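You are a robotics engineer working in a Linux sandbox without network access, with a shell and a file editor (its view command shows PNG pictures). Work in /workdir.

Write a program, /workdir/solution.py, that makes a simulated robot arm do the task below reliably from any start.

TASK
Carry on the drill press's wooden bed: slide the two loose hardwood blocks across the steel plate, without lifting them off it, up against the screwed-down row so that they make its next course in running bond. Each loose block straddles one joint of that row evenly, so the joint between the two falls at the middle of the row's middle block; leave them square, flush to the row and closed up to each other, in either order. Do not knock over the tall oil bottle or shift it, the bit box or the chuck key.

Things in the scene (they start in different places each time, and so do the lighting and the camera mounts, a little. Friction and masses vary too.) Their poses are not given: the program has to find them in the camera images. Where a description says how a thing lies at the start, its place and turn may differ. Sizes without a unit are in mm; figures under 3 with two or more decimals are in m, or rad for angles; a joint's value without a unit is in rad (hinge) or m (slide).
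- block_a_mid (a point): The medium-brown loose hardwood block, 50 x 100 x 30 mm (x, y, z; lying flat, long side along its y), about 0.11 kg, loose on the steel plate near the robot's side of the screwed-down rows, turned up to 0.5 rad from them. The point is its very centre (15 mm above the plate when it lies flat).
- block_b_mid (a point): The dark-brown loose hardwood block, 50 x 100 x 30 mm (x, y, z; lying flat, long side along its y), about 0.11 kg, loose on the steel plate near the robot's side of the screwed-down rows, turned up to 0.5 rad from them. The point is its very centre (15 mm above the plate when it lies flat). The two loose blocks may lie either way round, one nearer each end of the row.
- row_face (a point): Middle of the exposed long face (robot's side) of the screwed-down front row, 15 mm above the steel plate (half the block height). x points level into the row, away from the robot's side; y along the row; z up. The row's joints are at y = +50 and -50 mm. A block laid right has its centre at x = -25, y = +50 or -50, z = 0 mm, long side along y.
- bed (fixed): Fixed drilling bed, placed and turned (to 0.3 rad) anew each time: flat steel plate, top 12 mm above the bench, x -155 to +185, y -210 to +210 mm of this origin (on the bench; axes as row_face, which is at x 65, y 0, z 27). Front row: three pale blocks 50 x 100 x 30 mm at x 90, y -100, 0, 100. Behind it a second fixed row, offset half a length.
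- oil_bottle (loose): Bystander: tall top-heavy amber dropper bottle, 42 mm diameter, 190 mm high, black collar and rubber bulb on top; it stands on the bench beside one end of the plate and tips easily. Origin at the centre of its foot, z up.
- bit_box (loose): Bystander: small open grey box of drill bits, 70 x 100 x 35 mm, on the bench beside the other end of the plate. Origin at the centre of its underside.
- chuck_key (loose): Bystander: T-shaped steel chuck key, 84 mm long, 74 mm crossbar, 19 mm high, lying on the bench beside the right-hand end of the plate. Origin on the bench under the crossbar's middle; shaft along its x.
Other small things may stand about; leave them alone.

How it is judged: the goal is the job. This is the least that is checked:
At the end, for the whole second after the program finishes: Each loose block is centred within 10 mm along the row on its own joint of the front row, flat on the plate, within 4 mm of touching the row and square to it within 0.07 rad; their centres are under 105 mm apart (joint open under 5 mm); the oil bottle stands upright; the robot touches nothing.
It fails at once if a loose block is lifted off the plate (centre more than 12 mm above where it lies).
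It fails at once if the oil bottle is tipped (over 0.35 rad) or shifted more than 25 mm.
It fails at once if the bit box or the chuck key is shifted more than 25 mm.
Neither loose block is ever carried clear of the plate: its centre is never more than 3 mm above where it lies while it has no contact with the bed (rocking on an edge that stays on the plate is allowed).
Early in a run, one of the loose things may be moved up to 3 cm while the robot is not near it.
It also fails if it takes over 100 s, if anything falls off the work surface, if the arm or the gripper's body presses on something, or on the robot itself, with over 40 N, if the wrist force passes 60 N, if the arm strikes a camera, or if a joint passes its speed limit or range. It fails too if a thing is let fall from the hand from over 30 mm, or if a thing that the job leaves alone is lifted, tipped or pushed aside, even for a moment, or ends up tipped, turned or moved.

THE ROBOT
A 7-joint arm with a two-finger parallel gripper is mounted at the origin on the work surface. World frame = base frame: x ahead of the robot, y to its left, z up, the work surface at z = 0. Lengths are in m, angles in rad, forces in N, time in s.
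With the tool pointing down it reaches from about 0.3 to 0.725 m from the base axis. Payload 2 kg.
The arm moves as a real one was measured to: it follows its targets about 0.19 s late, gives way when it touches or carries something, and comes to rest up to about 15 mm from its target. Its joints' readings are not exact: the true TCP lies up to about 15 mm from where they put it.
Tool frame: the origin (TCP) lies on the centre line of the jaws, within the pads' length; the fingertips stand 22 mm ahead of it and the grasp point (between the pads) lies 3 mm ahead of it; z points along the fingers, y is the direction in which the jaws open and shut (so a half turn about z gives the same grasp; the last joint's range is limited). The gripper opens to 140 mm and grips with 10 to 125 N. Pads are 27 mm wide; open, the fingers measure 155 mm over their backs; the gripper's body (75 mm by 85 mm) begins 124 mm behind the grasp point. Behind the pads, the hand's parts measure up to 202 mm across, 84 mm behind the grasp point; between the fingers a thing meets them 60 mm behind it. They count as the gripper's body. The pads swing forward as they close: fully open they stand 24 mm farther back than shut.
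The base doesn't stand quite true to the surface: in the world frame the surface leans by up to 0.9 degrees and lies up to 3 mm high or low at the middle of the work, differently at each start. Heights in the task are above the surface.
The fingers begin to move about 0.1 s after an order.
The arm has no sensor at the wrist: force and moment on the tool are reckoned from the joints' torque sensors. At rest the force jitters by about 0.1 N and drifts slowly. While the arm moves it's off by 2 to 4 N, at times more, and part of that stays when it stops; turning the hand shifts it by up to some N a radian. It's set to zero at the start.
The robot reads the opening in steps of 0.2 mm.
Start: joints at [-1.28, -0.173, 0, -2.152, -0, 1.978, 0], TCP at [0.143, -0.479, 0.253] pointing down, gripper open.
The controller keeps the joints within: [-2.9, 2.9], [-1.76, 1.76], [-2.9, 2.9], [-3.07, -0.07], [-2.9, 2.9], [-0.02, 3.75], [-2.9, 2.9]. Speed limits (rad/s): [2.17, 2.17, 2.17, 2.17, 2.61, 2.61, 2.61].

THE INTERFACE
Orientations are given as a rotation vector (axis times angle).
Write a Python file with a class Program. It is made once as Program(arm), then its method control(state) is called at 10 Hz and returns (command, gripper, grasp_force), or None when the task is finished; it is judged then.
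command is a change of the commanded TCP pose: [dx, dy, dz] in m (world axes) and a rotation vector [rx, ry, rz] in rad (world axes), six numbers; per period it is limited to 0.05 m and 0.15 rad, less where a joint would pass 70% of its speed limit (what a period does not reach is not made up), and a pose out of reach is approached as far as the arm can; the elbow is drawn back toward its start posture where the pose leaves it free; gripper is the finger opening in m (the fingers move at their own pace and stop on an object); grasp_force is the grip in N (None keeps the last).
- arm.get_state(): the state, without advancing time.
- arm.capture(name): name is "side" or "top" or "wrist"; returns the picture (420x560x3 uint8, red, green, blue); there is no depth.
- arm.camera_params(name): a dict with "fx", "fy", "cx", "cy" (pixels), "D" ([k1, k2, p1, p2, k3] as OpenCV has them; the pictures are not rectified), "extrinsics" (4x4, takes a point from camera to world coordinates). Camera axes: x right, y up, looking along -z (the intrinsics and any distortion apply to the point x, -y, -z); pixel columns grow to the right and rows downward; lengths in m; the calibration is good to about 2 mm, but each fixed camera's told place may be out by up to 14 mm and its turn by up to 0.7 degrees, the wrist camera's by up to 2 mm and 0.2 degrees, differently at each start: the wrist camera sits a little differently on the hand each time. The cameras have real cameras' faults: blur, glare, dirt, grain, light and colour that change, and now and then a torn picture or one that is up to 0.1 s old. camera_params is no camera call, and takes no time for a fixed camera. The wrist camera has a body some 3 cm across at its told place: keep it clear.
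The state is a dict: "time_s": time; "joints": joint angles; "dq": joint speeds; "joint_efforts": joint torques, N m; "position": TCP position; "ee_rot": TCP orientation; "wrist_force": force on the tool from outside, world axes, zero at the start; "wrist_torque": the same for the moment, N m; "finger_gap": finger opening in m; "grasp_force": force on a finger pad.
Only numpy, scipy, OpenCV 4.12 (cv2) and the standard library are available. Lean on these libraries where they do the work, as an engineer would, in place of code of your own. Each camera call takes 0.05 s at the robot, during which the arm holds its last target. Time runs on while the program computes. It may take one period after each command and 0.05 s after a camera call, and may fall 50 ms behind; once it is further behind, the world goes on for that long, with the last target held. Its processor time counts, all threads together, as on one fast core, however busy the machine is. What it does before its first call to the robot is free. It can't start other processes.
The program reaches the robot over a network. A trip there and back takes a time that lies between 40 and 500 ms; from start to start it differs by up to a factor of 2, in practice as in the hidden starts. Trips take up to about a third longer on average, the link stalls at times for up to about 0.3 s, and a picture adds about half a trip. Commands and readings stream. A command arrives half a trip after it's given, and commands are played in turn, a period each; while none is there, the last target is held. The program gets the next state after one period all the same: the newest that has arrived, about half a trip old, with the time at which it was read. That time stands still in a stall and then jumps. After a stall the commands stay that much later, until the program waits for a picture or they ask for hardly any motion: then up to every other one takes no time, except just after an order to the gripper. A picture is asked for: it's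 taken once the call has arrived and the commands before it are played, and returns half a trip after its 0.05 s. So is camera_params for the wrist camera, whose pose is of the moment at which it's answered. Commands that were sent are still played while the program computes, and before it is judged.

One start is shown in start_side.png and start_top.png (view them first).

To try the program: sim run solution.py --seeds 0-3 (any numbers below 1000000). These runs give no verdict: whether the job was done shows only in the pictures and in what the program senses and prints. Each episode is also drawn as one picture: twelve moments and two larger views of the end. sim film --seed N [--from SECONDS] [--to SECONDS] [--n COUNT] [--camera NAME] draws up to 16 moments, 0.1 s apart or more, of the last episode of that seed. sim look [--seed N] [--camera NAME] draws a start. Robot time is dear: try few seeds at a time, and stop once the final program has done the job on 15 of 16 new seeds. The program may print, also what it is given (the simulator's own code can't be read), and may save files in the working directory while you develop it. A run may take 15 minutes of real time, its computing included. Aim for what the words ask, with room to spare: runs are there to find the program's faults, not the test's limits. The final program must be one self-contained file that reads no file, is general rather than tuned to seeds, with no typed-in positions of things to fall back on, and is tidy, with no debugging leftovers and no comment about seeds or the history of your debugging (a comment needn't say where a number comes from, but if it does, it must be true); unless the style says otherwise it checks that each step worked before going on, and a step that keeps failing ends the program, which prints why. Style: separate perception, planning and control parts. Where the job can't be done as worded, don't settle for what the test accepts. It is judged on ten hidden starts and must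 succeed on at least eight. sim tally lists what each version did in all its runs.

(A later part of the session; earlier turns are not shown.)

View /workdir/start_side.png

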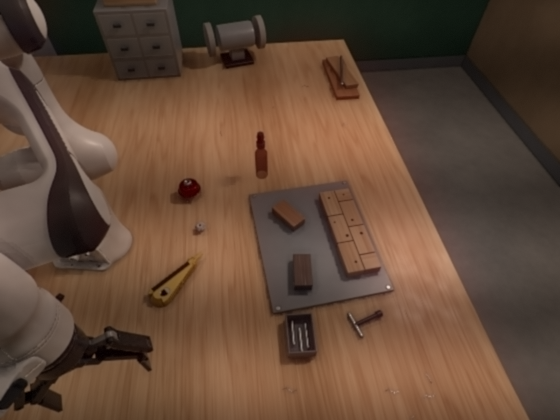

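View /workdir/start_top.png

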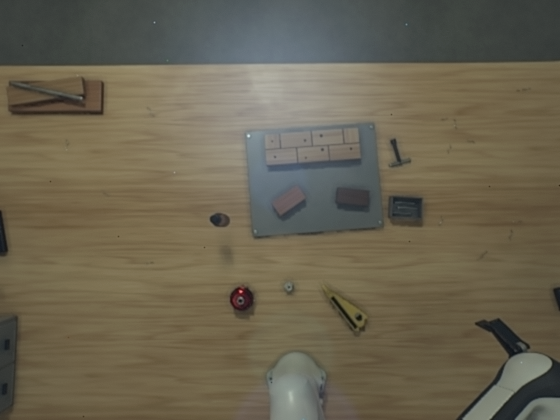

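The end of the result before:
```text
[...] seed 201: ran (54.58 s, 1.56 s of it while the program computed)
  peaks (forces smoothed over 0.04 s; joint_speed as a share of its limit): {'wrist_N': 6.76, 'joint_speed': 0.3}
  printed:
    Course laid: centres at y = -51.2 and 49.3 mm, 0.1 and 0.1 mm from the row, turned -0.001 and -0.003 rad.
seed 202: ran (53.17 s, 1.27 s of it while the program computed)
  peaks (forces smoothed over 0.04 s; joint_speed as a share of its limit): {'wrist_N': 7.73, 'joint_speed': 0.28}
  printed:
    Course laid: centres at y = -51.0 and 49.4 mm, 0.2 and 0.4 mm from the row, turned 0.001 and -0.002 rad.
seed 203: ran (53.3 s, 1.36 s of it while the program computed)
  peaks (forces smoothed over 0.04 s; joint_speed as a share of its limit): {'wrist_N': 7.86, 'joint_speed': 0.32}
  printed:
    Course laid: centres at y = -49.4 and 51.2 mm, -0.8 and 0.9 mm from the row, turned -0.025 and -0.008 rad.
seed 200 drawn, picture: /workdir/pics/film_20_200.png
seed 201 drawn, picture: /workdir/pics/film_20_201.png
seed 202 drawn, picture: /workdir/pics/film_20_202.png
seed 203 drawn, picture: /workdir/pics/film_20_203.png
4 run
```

```bash
cd /workdir; sim run solution.py --seeds 204-207; cat > ends.py <<'E'
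import cv2,mont,glob,sys,numpy as np
o=[]
for s in range(int(sys.argv[1]),int(sys.argv[2])+1):
    i=cv2.imread(glob.glob('pics/film_*_%d.png'%s)[-1])
    a=cv2.resize(i[60:200,90:230],(225,225),interpolation=cv2.INTER_CUBIC);b=cv2.resize(i[510:650,990:1130],(225,225),interpolation=cv2.INTER_CUBIC)
    o.append(np.hstack([i[675:,150:550],np.vstack([a,b]),i[675:,720:1080]]))
mont.mont(o,'m.png',2,1)
E
python3 ends.py 200 207
```

View /workdir/m.png

```text
seed 204: ran (55.07 s, 1.29 s of it while the program computed)
  peaks (forces smoothed over 0.04 s; joint_speed as a share of its limit): {'wrist_N': 6.87, 'joint_speed': 0.33}
  printed:
    Course laid: centres at y = -50.2 and 50.2 mm, -0.5 and 0.7 mm from the row, turned 0.001 and -0.007 rad.
seed 205: ran (68.18 s, 1.42 s of it while the program computed)
  peaks (forces smoothed over 0.04 s; joint_speed as a share of its limit): {'wrist_N': 7.58, 'joint_speed': 0.33}
  printed:
    Course laid: centres at y = -49.2 and 51.3 mm, 0.7 and 0.1 mm from the row, turned -0.016 and 0.007 rad.
seed 206: ran (74.33 s, 1.49 s of it while the program computed)
  peaks (forces smoothed over 0.04 s; joint_speed as a share of its limit): {'wrist_N': 6.69, 'joint_speed': 0.33}
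  printed:
    Course laid: centres at y = -51.4 and 48.4 mm, 0.7 and 0.9 mm from the row, turned -0.005 and 0.000 rad.
seed 207: ran (53.28 s, 1.3 s of it while the program computed)
  peaks (forces smoothed over 0.04 s; joint_speed as a share of its limit): {'wrist_N': 7.43, 'joint_speed': 0.28}
  printed:
    Course laid: centres at y = -51.6 and 48.8 mm, -0.1 and -0.1 mm from the row, turned 0.012 and -0.000 rad.
seed 204 drawn, picture: /workdir/pics/film_24_204.png
seed 205 drawn, picture: /workdir/pics/film_24_205.png
seed 206 drawn, picture: /workdir/pics/film_24_206.png
seed 207 drawn, picture: /workdir/pics/film_24_207.png
4 run
```

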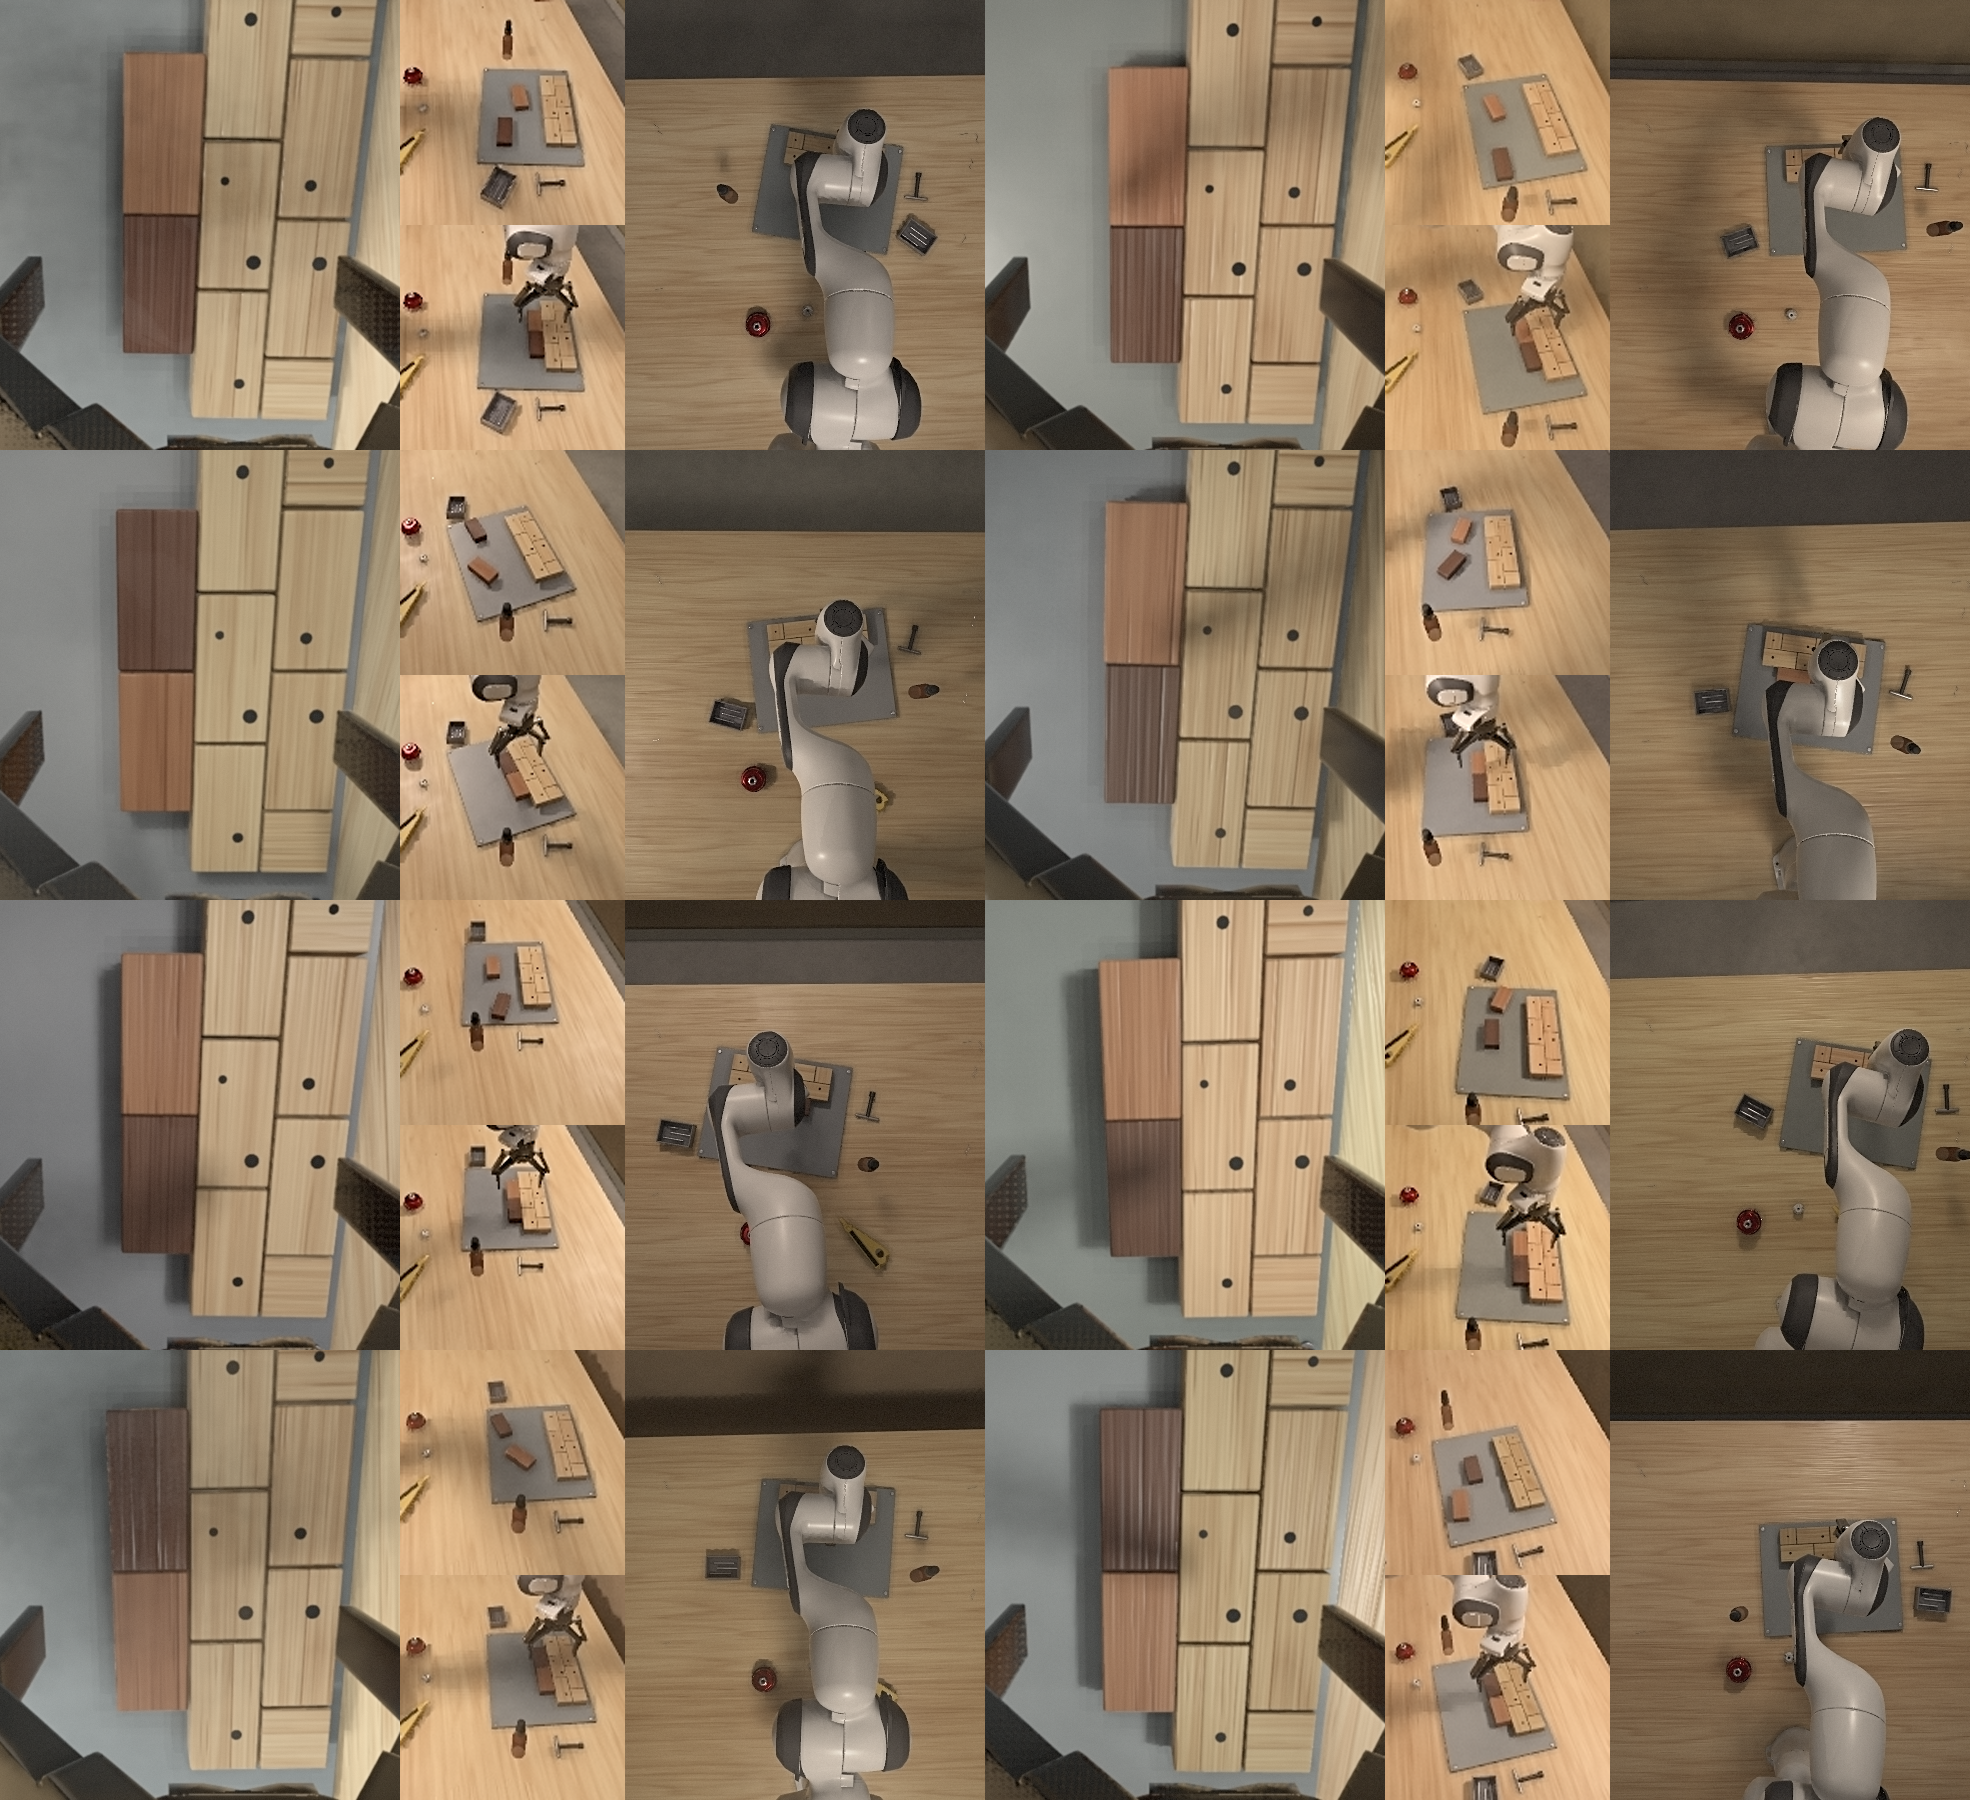

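```bash
cd /workdir; sim run solution.py --seeds 208-211; sim run solution.py --seeds 212-215; python3 ends.py 208 215; sim tally
```

View /workdir/m.png

```text
seed 208: ran (55.2 s, 1.32 s of it while the program computed)
  peaks (forces smoothed over 0.04 s; joint_speed as a share of its limit): {'wrist_N': 6.16, 'joint_speed': 0.38}
  printed:
    Course laid: centres at y = -49.8 and 49.0 mm, 0.1 and -0.2 mm from the row, turned 0.002 and -0.004 rad.
seed 209: ran (56.49 s, 1.3 s of it while the program computed)
  peaks (forces smoothed over 0.04 s; joint_speed as a share of its limit): {'wrist_N': 6.33, 'joint_speed': 0.36}
  printed:
    Course laid: centres at y = -50.1 and 50.0 mm, -0.4 and -0.8 mm from the row, turned 0.011 and 0.008 rad.
seed 210: ran (53.6 s, 1.32 s of it while the program computed)
  peaks (forces smoothed over 0.04 s; joint_speed as a share of its limit): {'wrist_N': 8.67, 'joint_speed': 0.29}
  printed:
    Course laid: centres at y = -49.2 and 51.2 mm, -0.0 and -0.7 mm from the row, turned 0.018 and 0.004 rad.
seed 211: ran (88.02 s, 1.6 s of it while the program computed)
  peaks (forces smoothed over 0.04 s; joint_speed as a share of its limit): {'wrist_N': 6.33, 'joint_speed': 0.32}
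  printed:
    Course laid: centres at y = -47.8 and 52.3 mm, 0.9 and 1.5 mm from the row, turned 0.011 and -0.015 rad.
seed 208 drawn, picture: /workdir/pics/film_28_208.png
seed 209 drawn, picture: /workdir/pics/film_28_209.png
seed 210 drawn, picture: /workdir/pics/film_28_210.png
seed 211 drawn, picture: /workdir/pics/film_28_211.png
4 run
seed 212: ran (55.33 s, 1.32 s of it while the program computed)
  peaks (forces smoothed over 0.04 s; joint_speed as a share of its limit): {'wrist_N': 7.27, 'joint_speed': 0.27}
  printed:
    Course laid: centres at y = -50.4 and 49.7 mm, 0.5 and -0.4 mm from the row, turned 0.004 and 0.014 rad.
seed 213: ran (54.08 s, 1.32 s of it while the program computed)
  peaks (forces smoothed over 0.04 s; joint_speed as a share of its limit): {'wrist_N': 7.19, 'joint_speed': 0.35}
  printed:
    Course laid: centres at y = -48.1 and 52.6 mm, -0.7 and 1.2 mm from the row, turned 0.001 and -0.013 rad.
seed 214: ran (55.63 s, 1.35 s of it while the program computed)
  peaks (forces smoothed over 0.04 s; joint_speed as a share of its limit): {'wrist_N': 7.39, 'joint_speed': 0.31}
  printed:
    Course laid: centres at y = -49.6 and 49.5 mm, 0.8 and 0.1 mm from the row, turned 0.007 and -0.000 rad.
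seed 215: ran (53.14 s, 1.28 s of it while the program computed)
  peaks (forces smoothed over 0.04 s; joint_speed as a share of its limit): {'wrist_N': 6.55, 'joint_speed': 0.37}
  printed:
    Course laid: centres at y = -49.4 and 50.4 mm, -0.5 and 0.2 mm from the row, turned 0.006 and -0.006 rad.
seed 212 drawn, picture: /workdir/pics/film_32_212.png
seed 213 drawn, picture: /workdir/pics/film_32_213.png
seed 214 drawn, picture: /workdir/pics/film_32_214.png
seed 215 drawn, picture: /workdir/pics/film_32_215.png
4 run
version 1, probe.py: 1 runs, on seeds 1; peak wrist force 1 N, highest fall 0 mm, largest shift of a thing to be left alone 0 mm
version 2, dev.py: 1 runs, on seeds 1; peak wrist force 1 N, highest fall 0 mm, largest shift of a thing to be left alone 0 mm
version 3, dev.py: 1 runs, on seeds 1; peak wrist force 8 N, highest fall 0 mm, largest shift of a thing to be left alone 0 mm
version 4, dev.py: 4 runs, on seeds 9-12; peak wrist force 9 N, highest fall 0 mm, largest shift of a thing to be left alone 0 mm
version 5, dev.py: 4 runs, on seeds 10-13; peak wrist force 10 N, highest fall 0 mm, largest shift of a thing to be left alone 0 mm
version 6, dev.py: 4 runs, on seeds 100-103; peak wrist force 7 N, highest fall 0 mm, largest shift of a thing to be left alone 0 mm
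version 7, devq.py: 1 runs, on seeds 104; peak wrist force 6 N, highest fall 0 mm, largest shift of a thing to be left alone 0 mm
version 8, solution.py as it stands: 16 runs, on seeds 200-215; peak wrist force 9 N, highest fall 0 mm, largest shift of a thing to be left alone 0 mm
```

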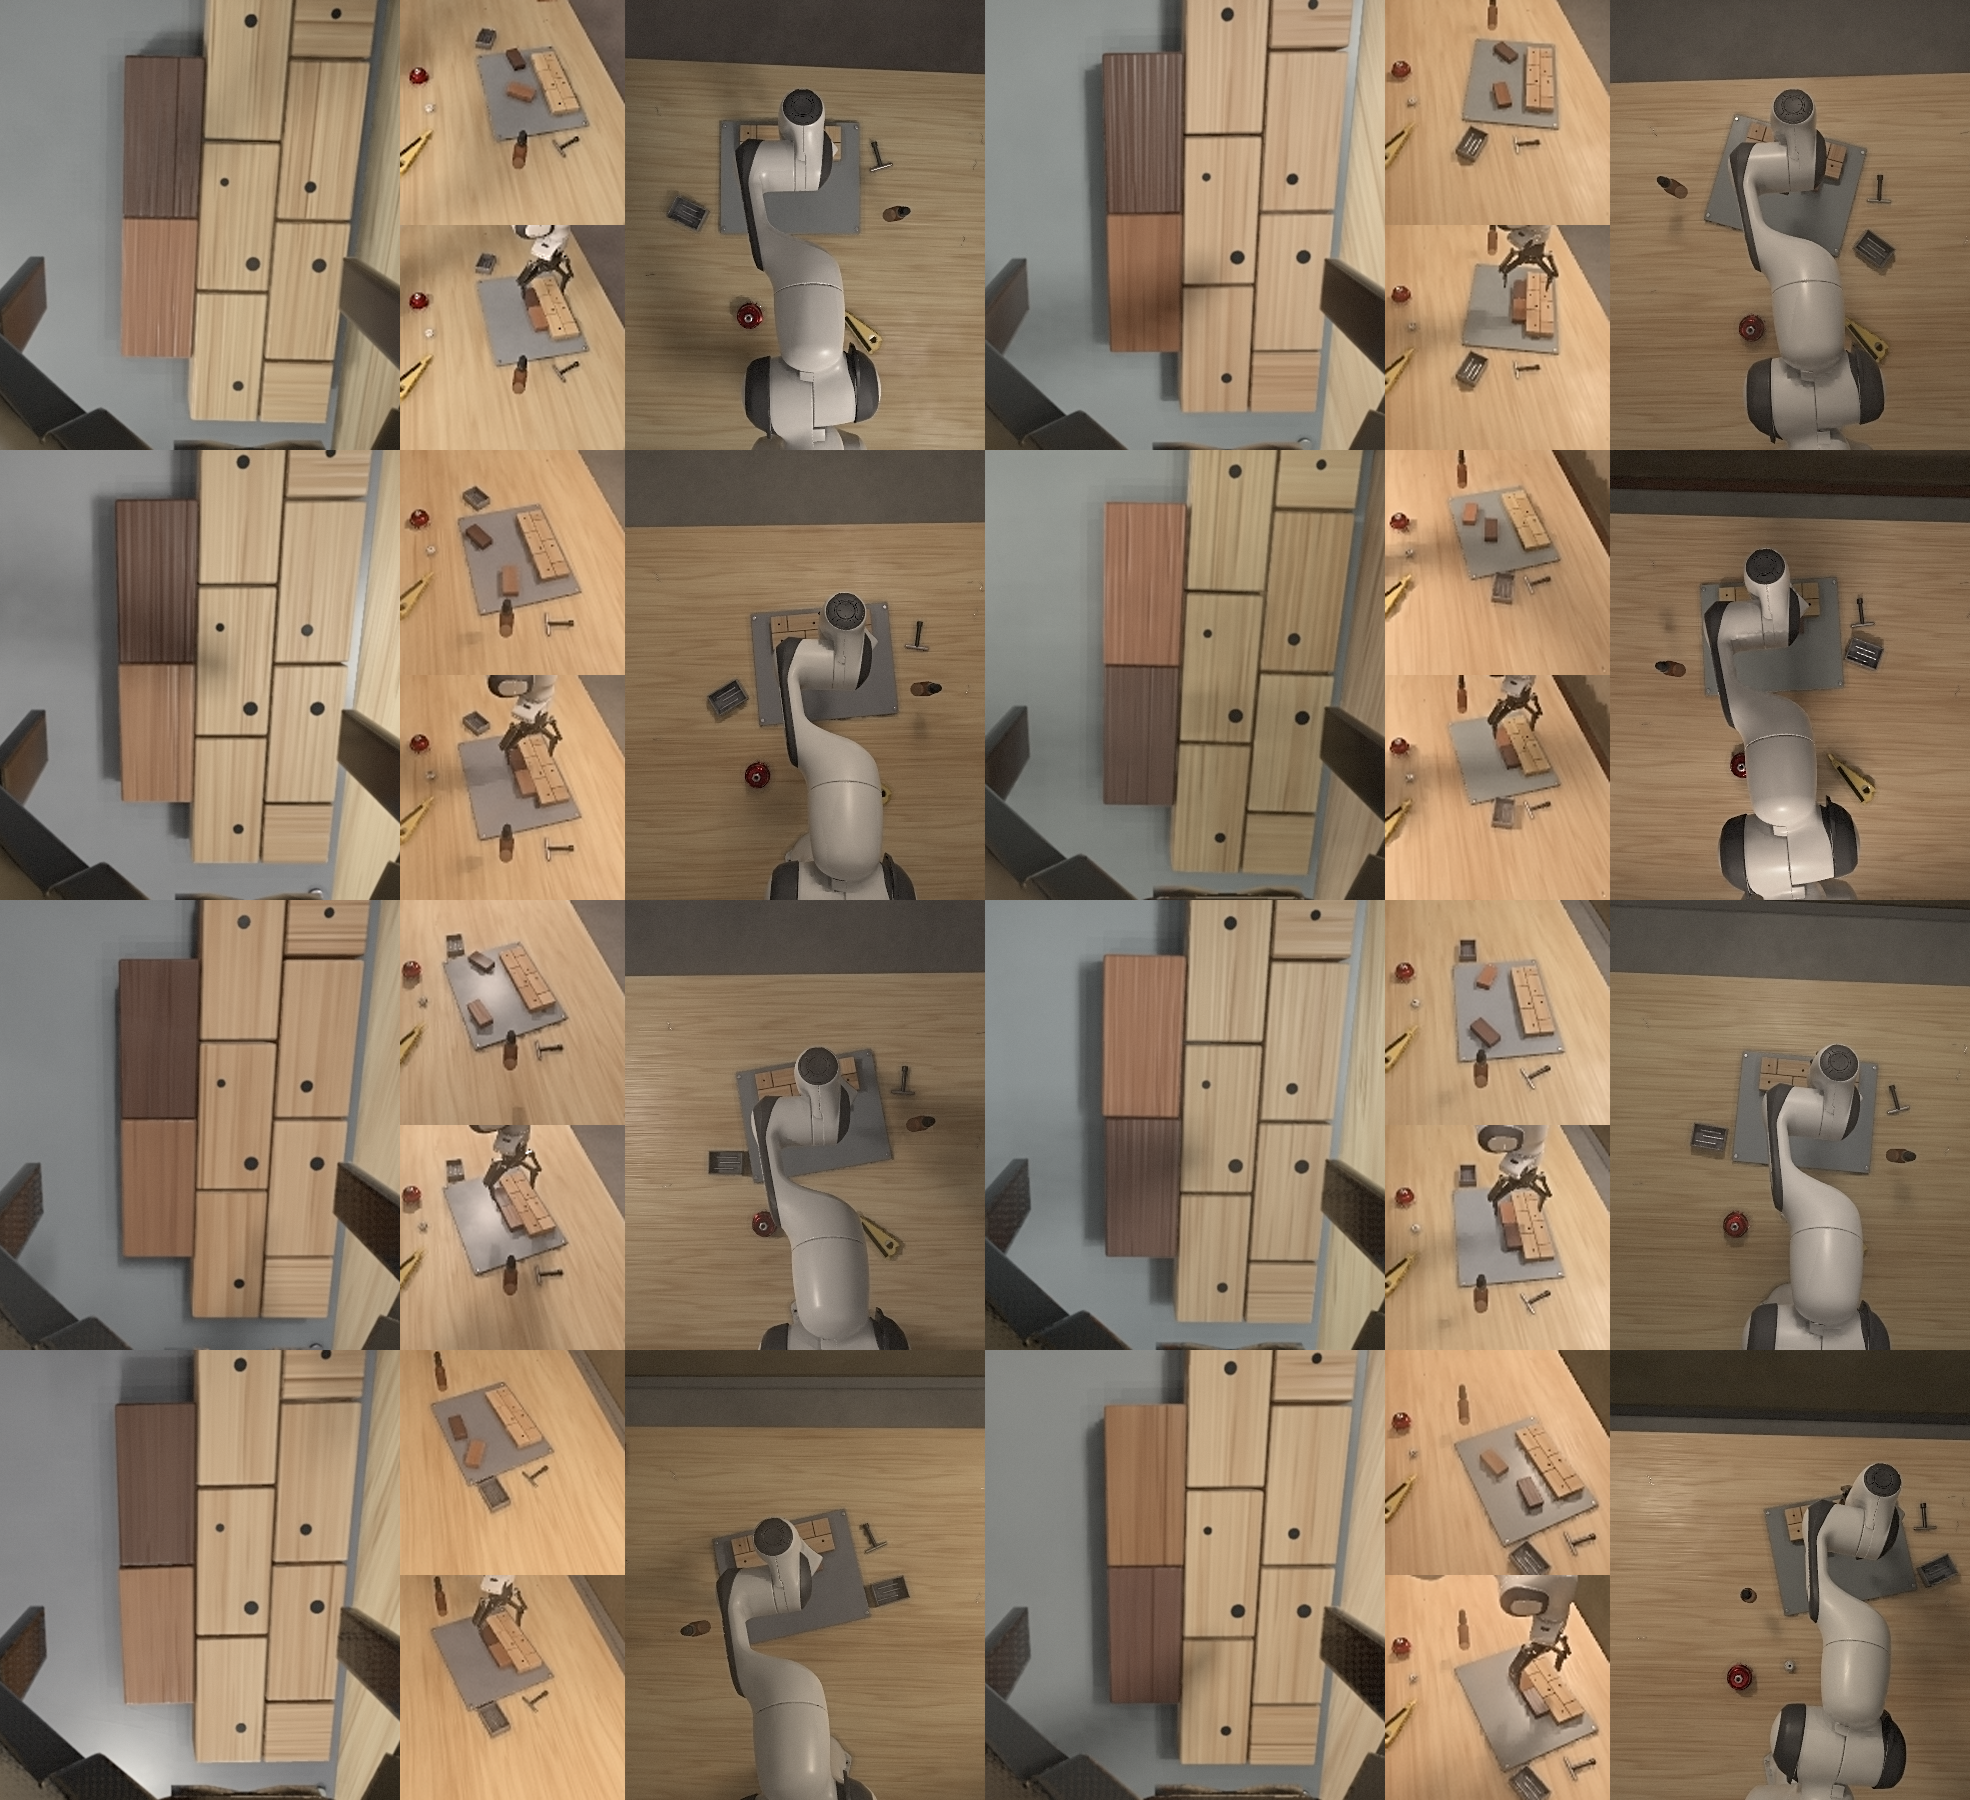

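```bash
cd /workdir; sim film --seed 211 --from 27 --to 87 --n 16 --camera wrist | tee /tmp/o; cp $(grep -o '/workdir/[^ ]*png' /tmp/o) m.png; mkdir -p dev; mv probe.py p0.py t1.py viz.py mont.py lg.py rv.py ev*.py stress.py mc.py lift.py ends.py dev*.py old data m2.png dev/; ls
```

View /workdir/m.png

```text
picture: /workdir/pics/part_0_211.png
dev
m.png
pics
solution.py
start_side.png
start_top.png
```

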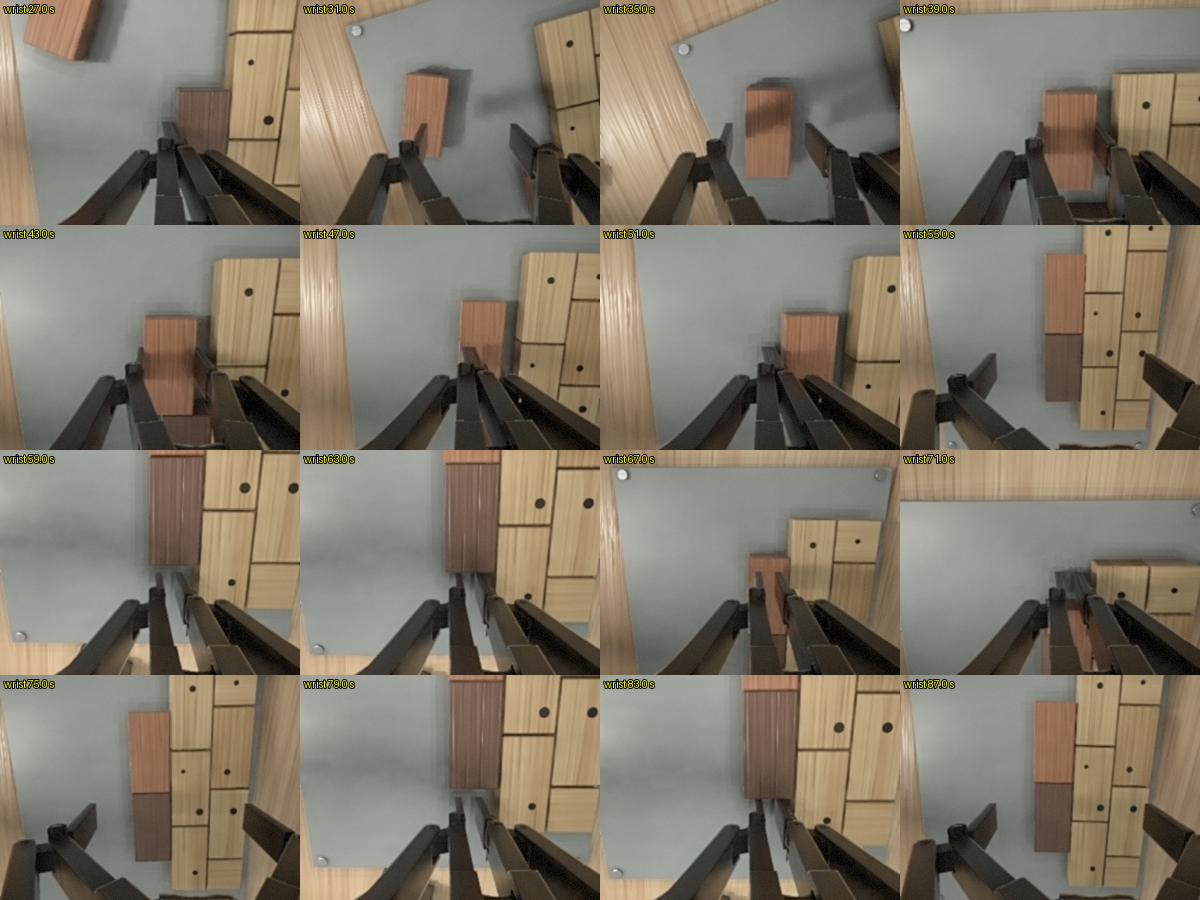

